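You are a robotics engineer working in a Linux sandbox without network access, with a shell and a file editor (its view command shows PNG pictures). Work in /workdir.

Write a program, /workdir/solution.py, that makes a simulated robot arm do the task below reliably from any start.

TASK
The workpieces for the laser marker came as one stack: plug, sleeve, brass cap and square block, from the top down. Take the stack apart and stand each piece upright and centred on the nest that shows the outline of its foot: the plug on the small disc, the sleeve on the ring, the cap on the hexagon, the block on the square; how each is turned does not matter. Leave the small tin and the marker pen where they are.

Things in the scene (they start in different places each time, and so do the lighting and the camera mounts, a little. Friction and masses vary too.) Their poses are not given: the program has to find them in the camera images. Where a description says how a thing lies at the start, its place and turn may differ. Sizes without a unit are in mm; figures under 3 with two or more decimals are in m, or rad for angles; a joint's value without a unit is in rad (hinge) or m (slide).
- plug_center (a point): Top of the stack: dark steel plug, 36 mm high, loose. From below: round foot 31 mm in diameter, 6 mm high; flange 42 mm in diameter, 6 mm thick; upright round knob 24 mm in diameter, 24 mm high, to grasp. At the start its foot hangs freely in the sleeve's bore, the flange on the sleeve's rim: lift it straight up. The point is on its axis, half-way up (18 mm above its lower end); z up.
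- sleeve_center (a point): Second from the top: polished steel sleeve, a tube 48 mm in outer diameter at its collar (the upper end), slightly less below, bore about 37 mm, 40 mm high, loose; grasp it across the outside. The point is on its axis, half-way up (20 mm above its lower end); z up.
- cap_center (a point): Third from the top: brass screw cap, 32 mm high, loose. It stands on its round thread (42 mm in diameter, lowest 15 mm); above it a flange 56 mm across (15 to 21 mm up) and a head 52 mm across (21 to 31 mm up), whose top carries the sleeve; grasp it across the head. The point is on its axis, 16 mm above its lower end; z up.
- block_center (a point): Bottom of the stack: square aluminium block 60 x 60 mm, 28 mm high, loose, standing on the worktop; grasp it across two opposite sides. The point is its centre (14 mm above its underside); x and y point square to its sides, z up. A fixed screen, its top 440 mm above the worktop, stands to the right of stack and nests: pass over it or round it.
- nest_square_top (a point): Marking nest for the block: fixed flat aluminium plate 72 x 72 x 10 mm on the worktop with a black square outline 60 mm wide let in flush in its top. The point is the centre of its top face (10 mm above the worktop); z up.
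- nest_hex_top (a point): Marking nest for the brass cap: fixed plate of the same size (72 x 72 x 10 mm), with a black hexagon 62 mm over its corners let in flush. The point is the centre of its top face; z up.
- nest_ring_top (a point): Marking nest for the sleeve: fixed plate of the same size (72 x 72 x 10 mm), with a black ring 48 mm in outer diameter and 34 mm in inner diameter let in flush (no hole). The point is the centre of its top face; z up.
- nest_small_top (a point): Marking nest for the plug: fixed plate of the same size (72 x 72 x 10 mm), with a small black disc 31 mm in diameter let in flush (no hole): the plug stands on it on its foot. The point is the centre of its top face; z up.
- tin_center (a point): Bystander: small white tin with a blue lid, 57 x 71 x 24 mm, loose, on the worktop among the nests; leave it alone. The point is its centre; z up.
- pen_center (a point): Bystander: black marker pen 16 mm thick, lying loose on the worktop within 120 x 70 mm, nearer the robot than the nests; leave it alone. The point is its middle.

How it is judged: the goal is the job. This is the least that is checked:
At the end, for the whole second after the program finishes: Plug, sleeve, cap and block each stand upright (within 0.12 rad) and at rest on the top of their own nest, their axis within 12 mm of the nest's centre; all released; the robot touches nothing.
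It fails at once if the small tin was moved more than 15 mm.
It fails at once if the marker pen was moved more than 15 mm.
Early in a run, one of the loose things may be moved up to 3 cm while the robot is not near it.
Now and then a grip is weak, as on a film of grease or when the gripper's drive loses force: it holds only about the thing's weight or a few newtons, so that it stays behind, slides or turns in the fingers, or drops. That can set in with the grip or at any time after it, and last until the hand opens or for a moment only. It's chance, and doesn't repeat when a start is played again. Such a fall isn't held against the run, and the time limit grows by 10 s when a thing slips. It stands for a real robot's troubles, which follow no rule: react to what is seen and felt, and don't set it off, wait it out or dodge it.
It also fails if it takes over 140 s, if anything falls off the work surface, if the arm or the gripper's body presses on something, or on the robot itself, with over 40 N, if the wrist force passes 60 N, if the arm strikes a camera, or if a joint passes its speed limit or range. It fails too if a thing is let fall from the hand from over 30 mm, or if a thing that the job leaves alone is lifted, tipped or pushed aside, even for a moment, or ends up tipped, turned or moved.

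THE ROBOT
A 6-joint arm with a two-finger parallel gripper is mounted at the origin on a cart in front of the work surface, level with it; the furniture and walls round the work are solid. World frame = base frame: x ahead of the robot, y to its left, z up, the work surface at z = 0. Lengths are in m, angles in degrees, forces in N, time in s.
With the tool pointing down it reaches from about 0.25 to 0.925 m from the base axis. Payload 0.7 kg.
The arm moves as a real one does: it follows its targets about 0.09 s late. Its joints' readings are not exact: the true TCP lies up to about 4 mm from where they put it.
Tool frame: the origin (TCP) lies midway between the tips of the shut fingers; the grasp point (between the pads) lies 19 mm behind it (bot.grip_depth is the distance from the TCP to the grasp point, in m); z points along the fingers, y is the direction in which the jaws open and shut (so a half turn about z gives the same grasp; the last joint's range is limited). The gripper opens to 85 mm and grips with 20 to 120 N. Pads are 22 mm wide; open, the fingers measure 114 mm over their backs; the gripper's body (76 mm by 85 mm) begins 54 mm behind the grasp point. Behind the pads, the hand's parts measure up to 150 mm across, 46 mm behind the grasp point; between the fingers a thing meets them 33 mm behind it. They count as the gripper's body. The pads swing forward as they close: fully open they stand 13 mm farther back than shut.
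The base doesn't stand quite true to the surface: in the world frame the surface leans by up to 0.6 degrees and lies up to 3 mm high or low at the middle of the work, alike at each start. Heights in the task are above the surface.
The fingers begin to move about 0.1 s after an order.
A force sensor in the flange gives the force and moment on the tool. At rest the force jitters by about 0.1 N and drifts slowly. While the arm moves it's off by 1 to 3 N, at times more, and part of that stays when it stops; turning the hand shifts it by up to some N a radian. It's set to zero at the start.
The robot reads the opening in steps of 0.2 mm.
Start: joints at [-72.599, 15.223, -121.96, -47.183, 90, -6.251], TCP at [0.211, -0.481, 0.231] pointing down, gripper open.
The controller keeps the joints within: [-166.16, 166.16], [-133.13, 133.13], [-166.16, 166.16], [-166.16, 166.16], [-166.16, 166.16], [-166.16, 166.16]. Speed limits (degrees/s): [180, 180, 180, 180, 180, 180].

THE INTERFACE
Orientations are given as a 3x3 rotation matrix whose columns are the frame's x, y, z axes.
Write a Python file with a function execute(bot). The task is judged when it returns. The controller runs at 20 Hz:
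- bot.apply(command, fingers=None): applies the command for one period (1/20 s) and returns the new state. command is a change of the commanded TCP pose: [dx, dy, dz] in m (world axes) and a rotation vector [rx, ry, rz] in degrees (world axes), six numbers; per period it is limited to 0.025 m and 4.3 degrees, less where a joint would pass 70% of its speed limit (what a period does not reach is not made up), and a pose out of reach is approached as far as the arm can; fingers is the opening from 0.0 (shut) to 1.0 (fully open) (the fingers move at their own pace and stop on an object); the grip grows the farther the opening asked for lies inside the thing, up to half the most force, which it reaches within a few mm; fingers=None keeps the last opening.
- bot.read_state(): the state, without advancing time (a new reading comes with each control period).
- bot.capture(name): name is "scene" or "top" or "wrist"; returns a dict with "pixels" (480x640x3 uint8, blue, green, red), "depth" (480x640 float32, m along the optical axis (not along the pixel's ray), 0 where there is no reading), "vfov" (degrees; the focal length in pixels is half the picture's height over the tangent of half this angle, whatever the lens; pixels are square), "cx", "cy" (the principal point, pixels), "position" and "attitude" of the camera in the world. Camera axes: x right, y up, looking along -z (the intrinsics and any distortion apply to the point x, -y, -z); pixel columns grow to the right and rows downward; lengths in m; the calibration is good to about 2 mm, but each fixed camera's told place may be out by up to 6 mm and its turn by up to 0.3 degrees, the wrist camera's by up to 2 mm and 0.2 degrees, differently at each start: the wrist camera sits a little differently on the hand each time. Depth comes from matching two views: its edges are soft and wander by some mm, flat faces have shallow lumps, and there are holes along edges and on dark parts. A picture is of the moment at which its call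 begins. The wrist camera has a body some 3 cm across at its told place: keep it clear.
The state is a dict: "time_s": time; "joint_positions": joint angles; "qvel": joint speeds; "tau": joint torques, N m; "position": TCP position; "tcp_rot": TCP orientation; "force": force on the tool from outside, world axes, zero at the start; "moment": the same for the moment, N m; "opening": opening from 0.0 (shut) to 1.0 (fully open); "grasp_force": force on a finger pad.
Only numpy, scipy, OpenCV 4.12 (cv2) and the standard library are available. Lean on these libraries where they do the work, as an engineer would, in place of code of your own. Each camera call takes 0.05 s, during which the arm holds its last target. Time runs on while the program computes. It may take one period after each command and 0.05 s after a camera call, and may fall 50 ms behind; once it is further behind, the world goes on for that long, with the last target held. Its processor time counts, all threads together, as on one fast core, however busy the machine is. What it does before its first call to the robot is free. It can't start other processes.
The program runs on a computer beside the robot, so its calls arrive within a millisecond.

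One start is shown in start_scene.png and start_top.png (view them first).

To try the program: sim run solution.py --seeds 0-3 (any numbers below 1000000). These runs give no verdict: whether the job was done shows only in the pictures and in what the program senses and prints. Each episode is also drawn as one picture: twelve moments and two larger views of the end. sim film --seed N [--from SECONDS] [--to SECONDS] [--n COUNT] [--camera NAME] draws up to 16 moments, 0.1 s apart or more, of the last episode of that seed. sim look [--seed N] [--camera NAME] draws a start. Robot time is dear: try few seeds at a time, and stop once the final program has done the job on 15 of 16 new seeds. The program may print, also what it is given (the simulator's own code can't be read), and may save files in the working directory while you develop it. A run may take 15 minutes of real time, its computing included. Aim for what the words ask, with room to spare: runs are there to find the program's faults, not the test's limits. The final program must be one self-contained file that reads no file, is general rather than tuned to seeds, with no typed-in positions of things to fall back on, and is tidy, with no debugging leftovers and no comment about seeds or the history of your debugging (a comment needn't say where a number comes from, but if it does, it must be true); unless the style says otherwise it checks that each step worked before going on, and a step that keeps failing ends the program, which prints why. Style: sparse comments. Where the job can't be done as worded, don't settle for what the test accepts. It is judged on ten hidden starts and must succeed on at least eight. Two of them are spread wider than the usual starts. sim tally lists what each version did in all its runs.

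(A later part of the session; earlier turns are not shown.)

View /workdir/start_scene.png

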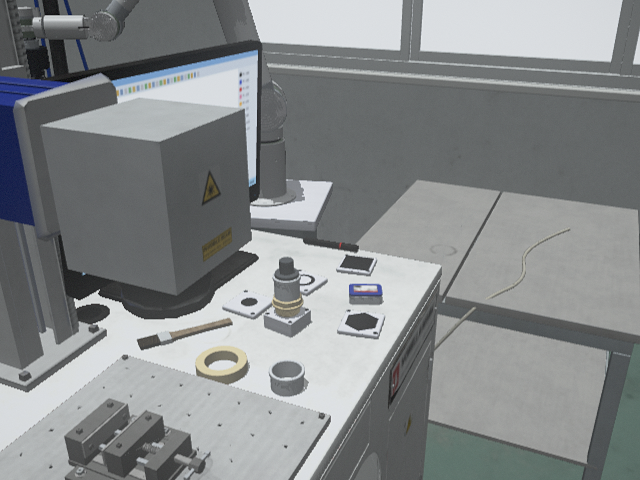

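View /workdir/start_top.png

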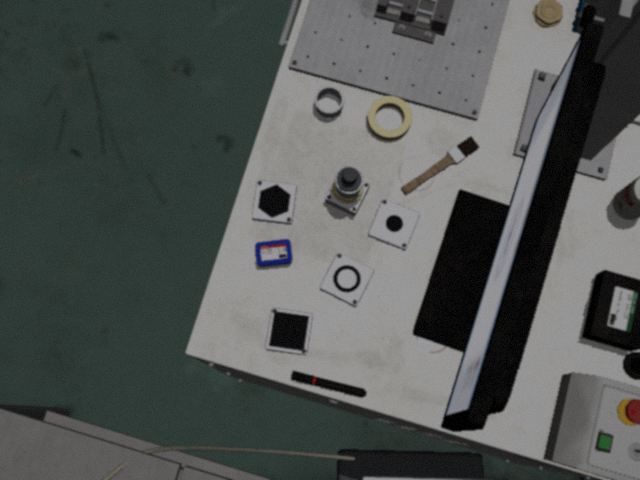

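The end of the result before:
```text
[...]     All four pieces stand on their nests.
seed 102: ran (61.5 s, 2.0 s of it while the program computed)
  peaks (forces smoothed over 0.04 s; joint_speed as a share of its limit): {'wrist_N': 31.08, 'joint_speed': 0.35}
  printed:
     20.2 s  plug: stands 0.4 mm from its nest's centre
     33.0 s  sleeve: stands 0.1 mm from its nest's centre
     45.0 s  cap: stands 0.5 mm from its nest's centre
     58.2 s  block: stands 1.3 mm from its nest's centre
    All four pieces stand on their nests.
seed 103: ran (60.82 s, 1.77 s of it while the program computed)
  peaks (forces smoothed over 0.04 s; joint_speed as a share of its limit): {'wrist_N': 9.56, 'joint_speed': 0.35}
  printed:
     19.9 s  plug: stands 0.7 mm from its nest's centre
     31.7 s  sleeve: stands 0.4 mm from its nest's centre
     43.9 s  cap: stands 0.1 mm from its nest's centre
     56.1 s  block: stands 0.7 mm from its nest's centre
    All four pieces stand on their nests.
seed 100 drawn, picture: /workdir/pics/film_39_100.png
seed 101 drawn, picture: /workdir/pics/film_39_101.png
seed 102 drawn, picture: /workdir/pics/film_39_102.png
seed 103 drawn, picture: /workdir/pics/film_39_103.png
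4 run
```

```bash
cd /workdir; cat > mont.py <<'E'
import cv2,numpy as np,sys,glob,os
o=[]
for s in sys.argv[1:]:
    f=max(glob.glob(f'pics/film_*_{s}.png'),key=os.path.getmtime);im=cv2.imread(f)
    a=np.hstack([im[675:,:600],cv2.resize(im[510:675,1000:1200],(545,450),interpolation=cv2.INTER_CUBIC)[:,:400]]);cv2.putText(a,s,(5,60),0,1,(0,0,255),2);o.append(a)
cv2.imwrite('a.png',np.vstack([np.hstack(o[i:i+2]) for i in range(0,len(o),2)]))
E
sim run solution.py --seeds 104-107 | grep -v drawn; python3 mont.py 100 101 102 103 104 105 106 107
```

View /workdir/a.png

```text
seed 104: ran (63.38 s, 2.48 s of it while the program computed)
  peaks (forces smoothed over 0.04 s; joint_speed as a share of its limit): {'wrist_N': 20.39, 'joint_speed': 0.46}
  printed:
     18.6 s  plug: stands 0.4 mm from its nest's centre
     30.4 s  sleeve: stands 0.4 mm from its nest's centre
     43.1 s  cap: stands 0.1 mm from its nest's centre
     55.4 s  block: stands 1.7 mm from its nest's centre
     60.2 s  sleeve: stands 0.9 mm from its nest's centre
    All four pieces stand on their nests.
seed 105: ran (65.76 s, 2.26 s of it while the program computed)
  peaks (forces smoothed over 0.04 s; joint_speed as a share of its limit): {'wrist_N': 23.04, 'joint_speed': 0.35}
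  printed:
     19.8 s  plug: stands 0.4 mm from its nest's centre
     31.6 s  sleeve: stands 0.7 mm from its nest's centre
     43.0 s  cap: stands 0.3 mm from its nest's centre
     51.2 s  block: the grip did not hold on lifting
     62.5 s  block: stands 2.6 mm from its nest's centre
    All four pieces stand on their nests.
seed 106: ran (74.51 s, 2.36 s of it while the program computed)
  peaks (forces smoothed over 0.04 s; joint_speed as a share of its limit): {'wrist_N': 29.65, 'joint_speed': 0.42}
  printed:
     15.7 s  plug: the grip did not hold on lifting
     28.2 s  plug: stands 1.0 mm from its nest's centre
     41.0 s  sleeve: stands 0.9 mm from its nest's centre
     47.4 s  cap: the grip is weak
     58.1 s  cap: stands 0.8 mm from its nest's centre
     71.0 s  block: stands 1.6 mm from its nest's centre
    All four pieces stand on their nests.
seed 107: ran (58.18 s, 1.88 s of it while the program computed)
  peaks (forces smoothed over 0.04 s; joint_speed as a share of its limit): {'wrist_N': 10.01, 'joint_speed': 0.35}
  printed:
     18.8 s  plug: stands 1.4 mm from its nest's centre
     30.9 s  sleeve: stands 0.4 mm from its nest's centre
     42.5 s  cap: stands 0.3 mm from its nest's centre
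     54.9 s  block: stands 0.6 mm from its nest's centre
    All four pieces stand on their nests.
4 run
```

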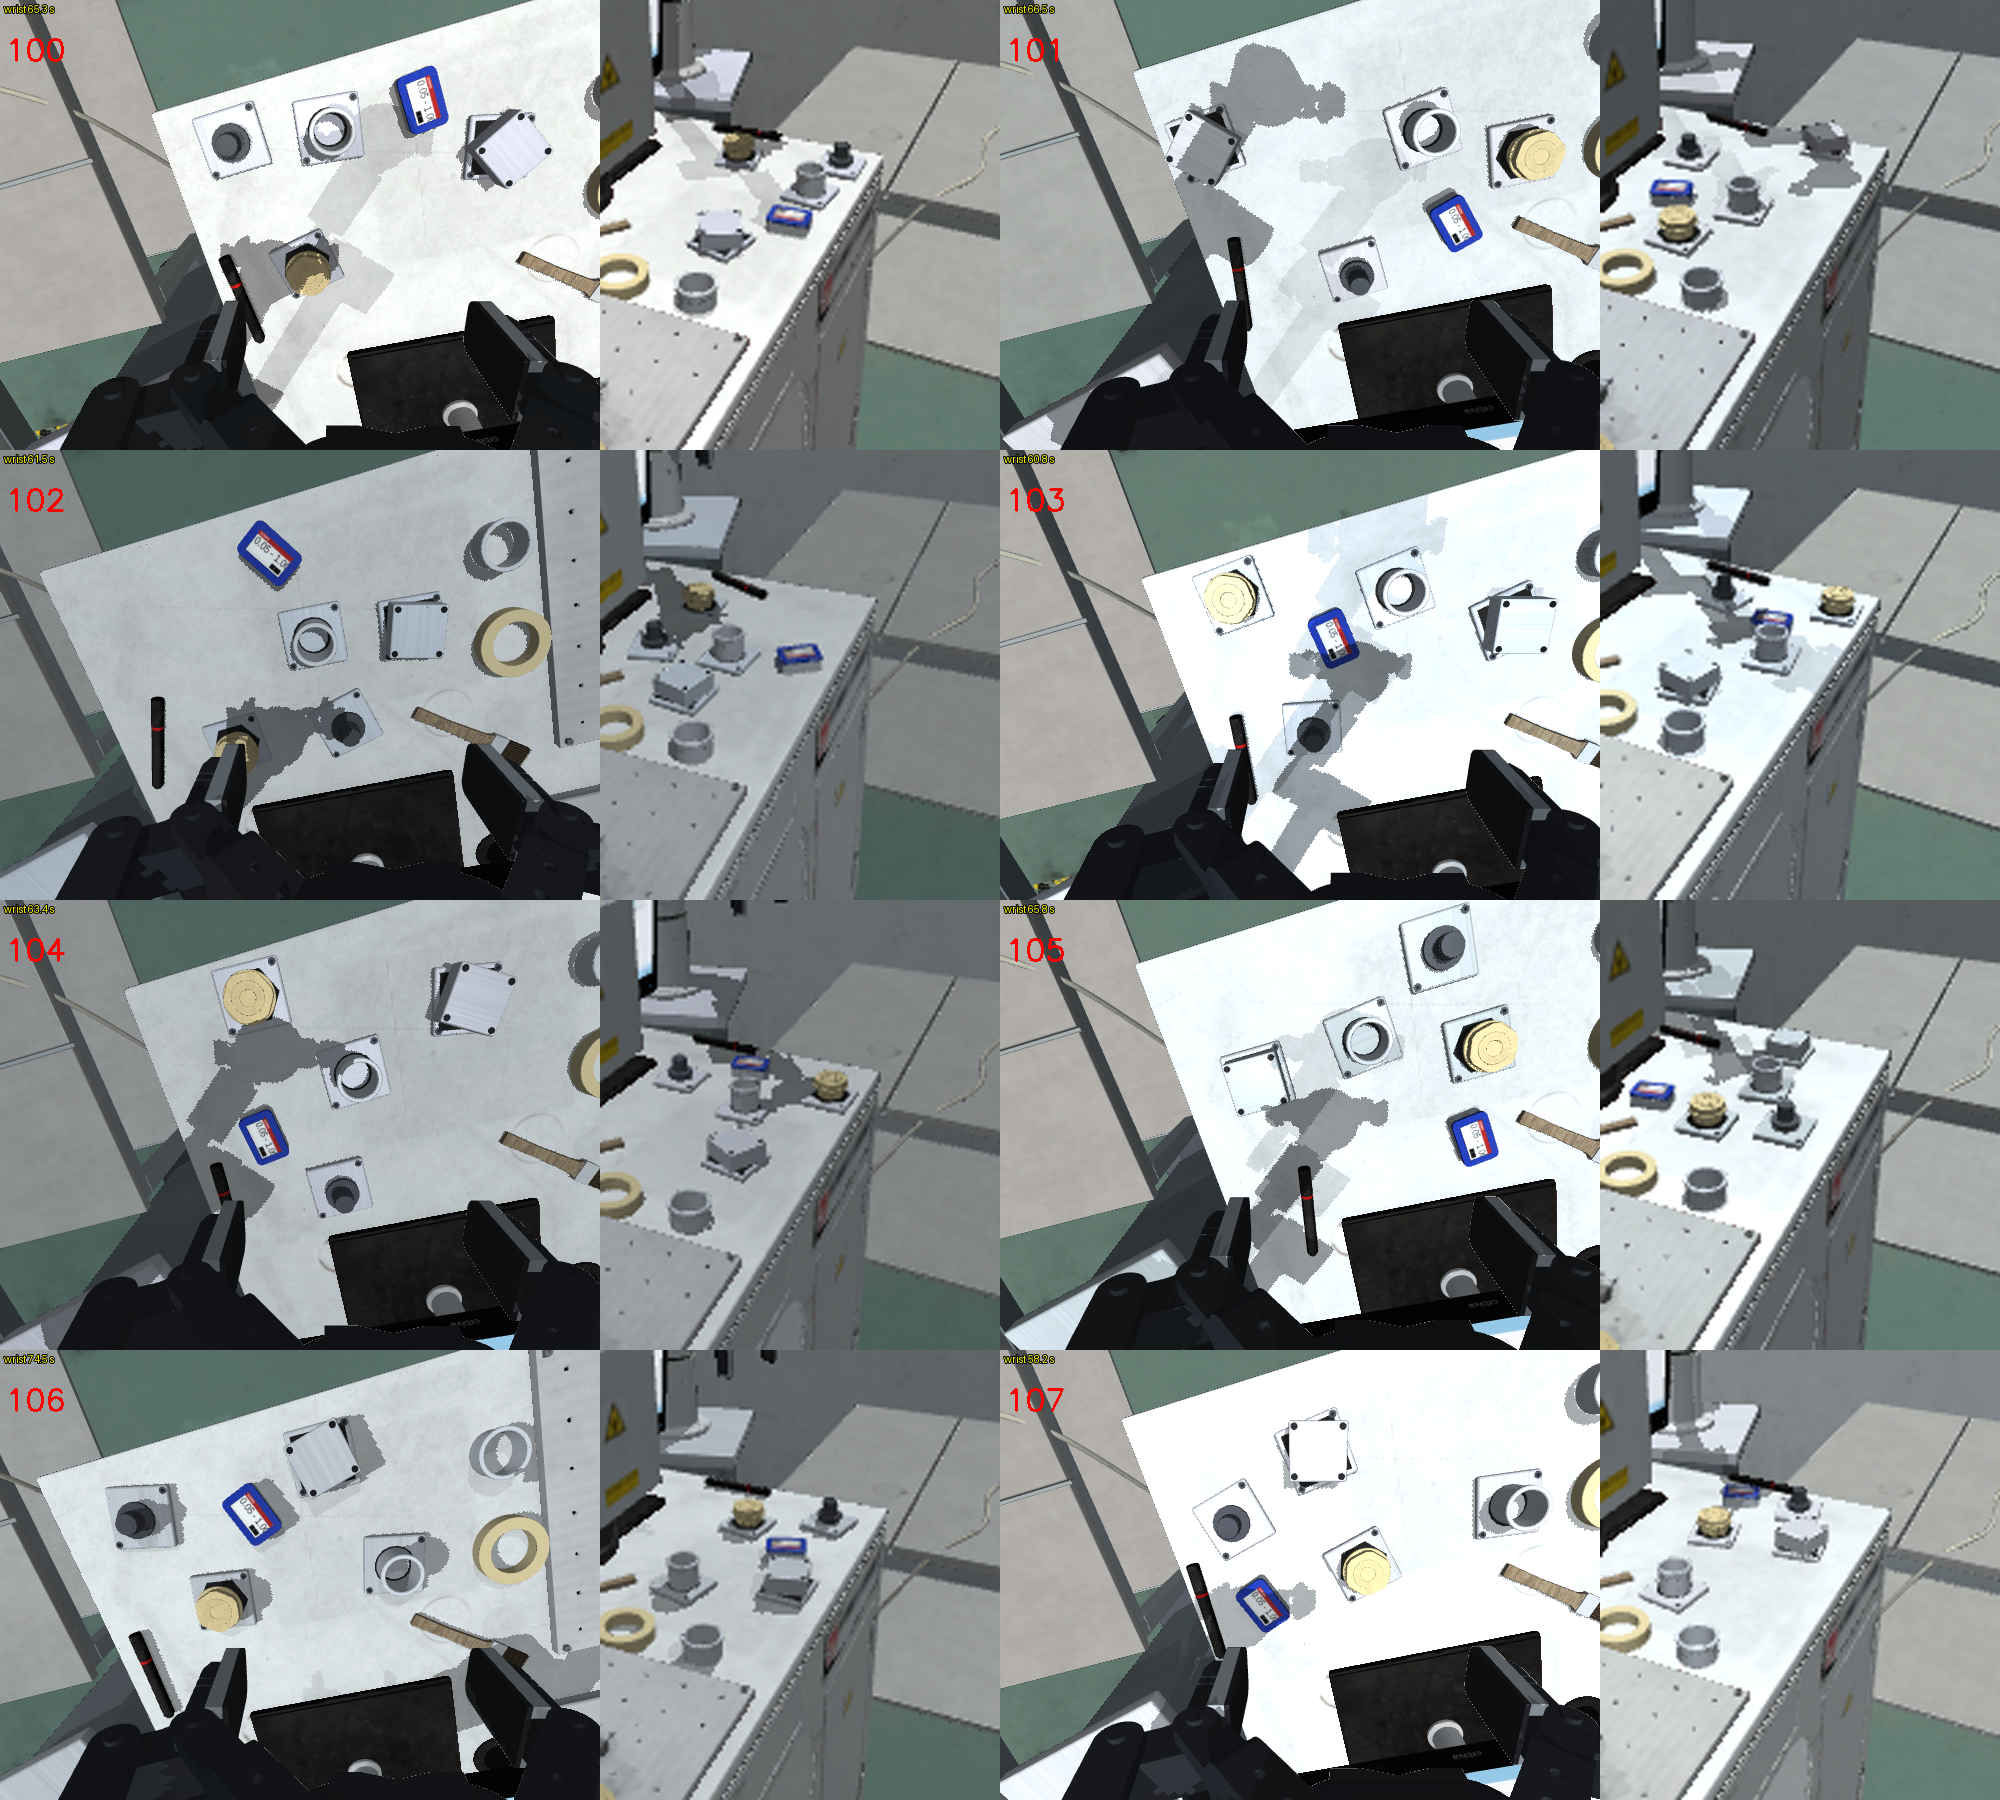

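```bash
cd /workdir; sim run solution.py --seeds 108-111 | grep -v drawn; sim run solution.py --seeds 112-115 | grep -v drawn; python3 mont.py 108 109 110 111 112 113 114 115; sim tally
```

View /workdir/a.png

```text
seed 108: ran (60.13 s, 1.72 s of it while the program computed)
  peaks (forces smoothed over 0.04 s; joint_speed as a share of its limit): {'wrist_N': 12.98, 'joint_speed': 0.47}
  printed:
     18.7 s  plug: stands 0.2 mm from its nest's centre
     30.7 s  sleeve: stands 0.6 mm from its nest's centre
     43.1 s  cap: stands 0.6 mm from its nest's centre
     55.4 s  block: stands 0.4 mm from its nest's centre
    All four pieces stand on their nests.
seed 109: ran (60.22 s, 1.72 s of it while the program computed)
  peaks (forces smoothed over 0.04 s; joint_speed as a share of its limit): {'wrist_N': 23.47, 'joint_speed': 0.43}
  printed:
     19.7 s  plug: stands 0.7 mm from its nest's centre
     31.7 s  sleeve: stands 0.9 mm from its nest's centre
     43.8 s  cap: stands 0.6 mm from its nest's centre
     56.7 s  block: stands 1.0 mm from its nest's centre
    All four pieces stand on their nests.
seed 110: ran (67.86 s, 1.61 s of it while the program computed)
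  peaks (forces smoothed over 0.04 s; joint_speed as a share of its limit): {'wrist_N': 8.93, 'joint_speed': 0.35}
  printed:
     19.8 s  plug: stands 0.4 mm from its nest's centre
     31.9 s  sleeve: stands 0.5 mm from its nest's centre
     44.3 s  cap: stands 0.4 mm from its nest's centre
     52.5 s  block: the grip did not hold on lifting
     64.5 s  block: stands 0.6 mm from its nest's centre
    All four pieces stand on their nests.
seed 111: ran (58.02 s, 1.12 s of it while the program computed)
  peaks (forces smoothed over 0.04 s; joint_speed as a share of its limit): {'wrist_N': 25.0, 'joint_speed': 0.46}
  printed:
     19.2 s  plug: stands 0.4 mm from its nest's centre
     30.6 s  sleeve: stands 0.2 mm from its nest's centre
     42.1 s  cap: stands 0.6 mm from its nest's centre
     54.7 s  block: stands 0.9 mm from its nest's centre
    All four pieces stand on their nests.
4 run
seed 112: ran (60.05 s, 1.5 s of it while the program computed)
  peaks (forces smoothed over 0.04 s; joint_speed as a share of its limit): {'wrist_N': 9.55, 'joint_speed': 0.46}
  printed:
     18.5 s  plug: stands 0.5 mm from its nest's centre
     31.3 s  sleeve: stands 0.8 mm from its nest's centre
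     44.1 s  cap: stands 0.8 mm from its nest's centre
     56.4 s  block: stands 0.4 mm from its nest's centre
    All four pieces stand on their nests.
seed 113: ran (66.19 s, 1.94 s of it while the program computed)
  peaks (forces smoothed over 0.04 s; joint_speed as a share of its limit): {'wrist_N': 13.64, 'joint_speed': 0.43}
  printed:
     18.7 s  plug: stands 0.7 mm from its nest's centre
     27.6 s  sleeve: the grip did not hold on lifting
     36.8 s  sleeve: no touch felt on setting it down
     38.8 s  sleeve: stands 0.3 mm from its nest's centre
     50.1 s  cap: stands 0.4 mm from its nest's centre
     62.7 s  block: stands 0.7 mm from its nest's centre
    All four pieces stand on their nests.
seed 114: ran (67.63 s, 3.02 s of it while the program computed)
  peaks (forces smoothed over 0.04 s; joint_speed as a share of its limit): {'wrist_N': 13.65, 'joint_speed': 0.44}
  printed:
     20.8 s  plug: stands 0.9 mm from its nest's centre
     33.0 s  sleeve: stands 0.8 mm from its nest's centre
     44.4 s  cap: stands 0.7 mm from its nest's centre
     56.0 s  block: stands 0.9 mm from its nest's centre
     60.1 s  sleeve: stands 0.7 mm from its nest's centre
     64.2 s  sleeve: stands 0.7 mm from its nest's centre
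    All four pieces stand on their nests.
seed 115: ran (58.58 s, 1.53 s of it while the program computed)
  peaks (forces smoothed over 0.04 s; joint_speed as a share of its limit): {'wrist_N': 12.2, 'joint_speed': 0.43}
  printed:
     19.5 s  plug: stands 0.6 mm from its nest's centre
     31.9 s  sleeve: stands 1.0 mm from its nest's centre
     43.8 s  cap: stands 1.2 mm from its nest's centre
     55.4 s  block: stands 0.5 mm from its nest's centre
    All four pieces stand on their nests.
4 run
versions 1-3: 15 runs
version 4, dev.py: 1 runs, on seeds 1; peak wrist force 28 N, highest fall 0 mm, largest shift of a thing to be left alone 0 mm
version 5, dev.py: 2 runs, on seeds 1,11; peak wrist force 28 N, highest fall 0 mm, largest shift of a thing to be left alone 0 mm
version 6, dev.py: 6 runs, on seeds 2-7; peak wrist force 28 N, highest fall 0 mm, largest shift of a thing to be left alone 0 mm
version 7, dev.py: 1 runs, on seeds 3; peak wrist force 26 N, highest fall 70 mm, largest shift of a thing to be left alone 0 mm
version 8, dev.py: 3 runs, on seeds 3-5; peak wrist force 73 N, highest fall 38 mm, largest shift of a thing to be left alone 0 mm
version 9, dev.py: 1 runs, on seeds 5; peak wrist force 4 N, highest fall 38 mm, largest shift of a thing to be left alone 0 mm
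version 10, dev.py: 2 runs, on seeds 8-9; peak wrist force 14 N, highest fall 41 mm, largest shift of a thing to be left alone 0 mm
version 11, dev.py: 1 runs, on seeds 5; peak wrist force 13 N, highest fall 42 mm, largest shift of a thing to be left alone 0 mm
version 12, dev.py: 1 runs, on seeds 8; peak wrist force 9 N, highest fall 44 mm, largest shift of a thing to be left alone 0 mm
version 13, dev.py: 1 runs, on seeds 10; peak wrist force 28 N, highest fall 60 mm, largest shift of a thing to be left alone 0 mm
version 14, dev.py: 1 runs, on seeds 12; peak wrist force 11 N, highest fall 1 mm, largest shift of a thing to be left alone 0 mm
version 15, solution.py as it stands: 16 runs, on seeds 100-115; peak wrist force 31 N, highest fall 0 mm, largest shift of a thing to be left alone 0 mm
```

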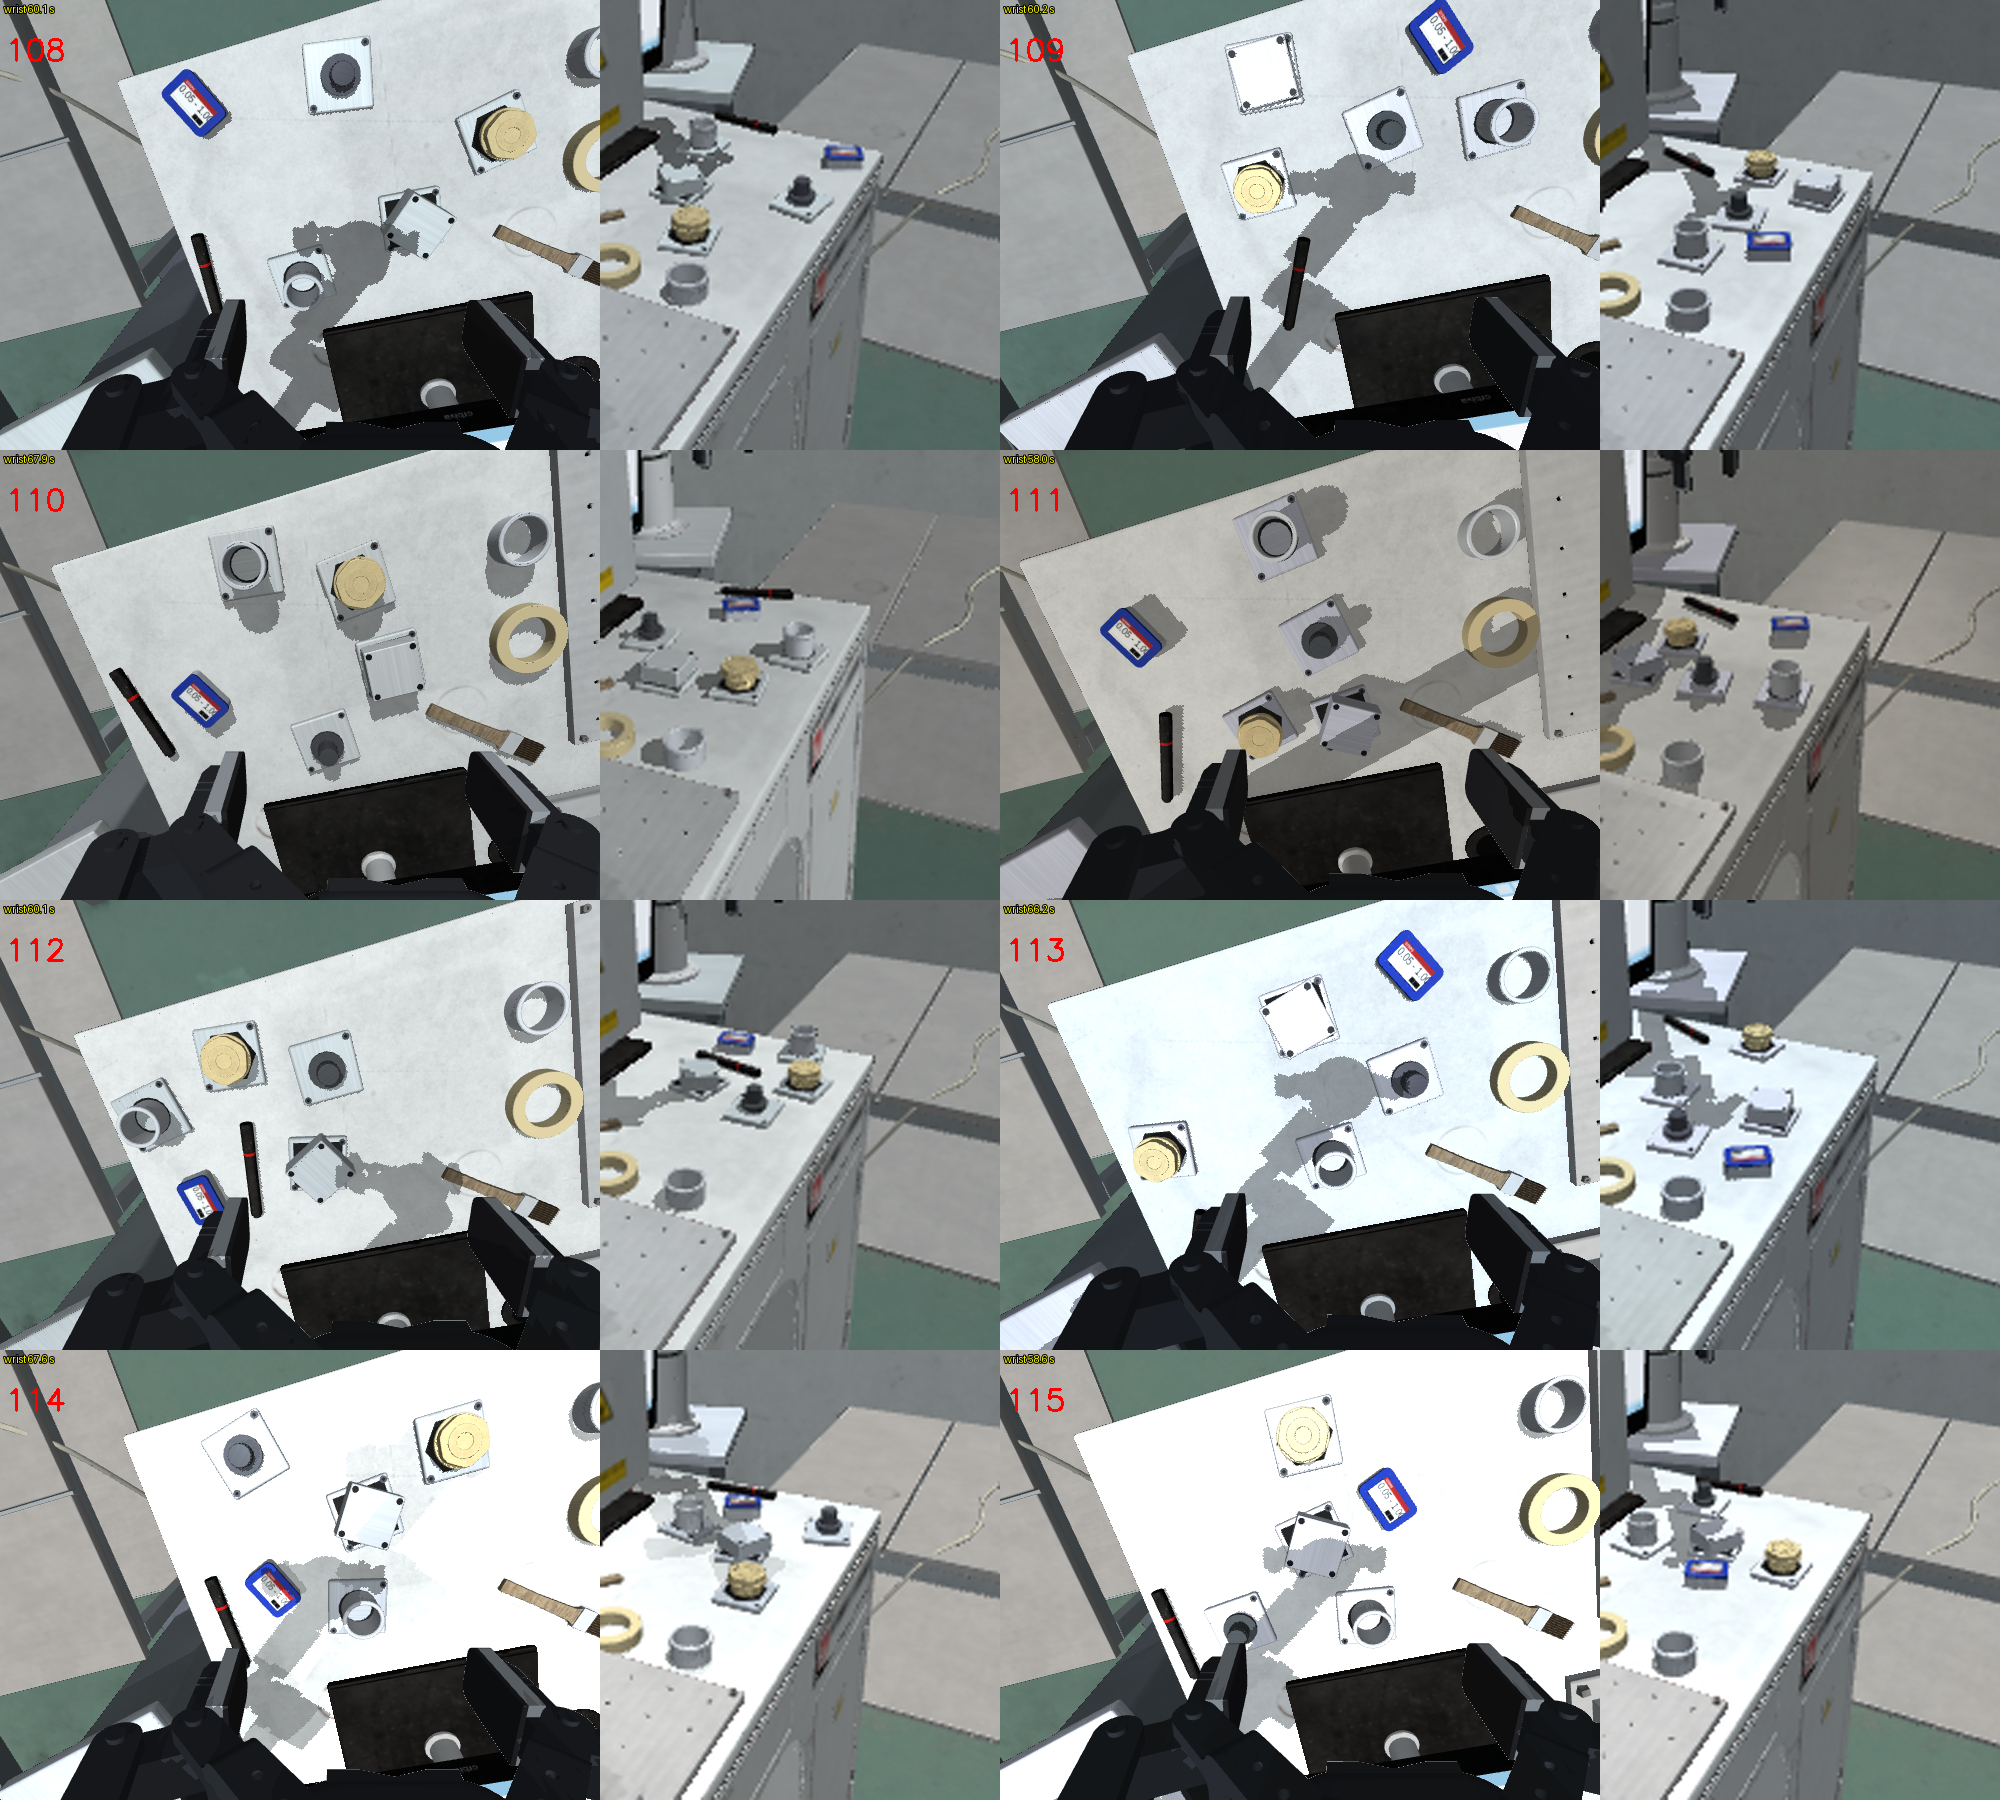

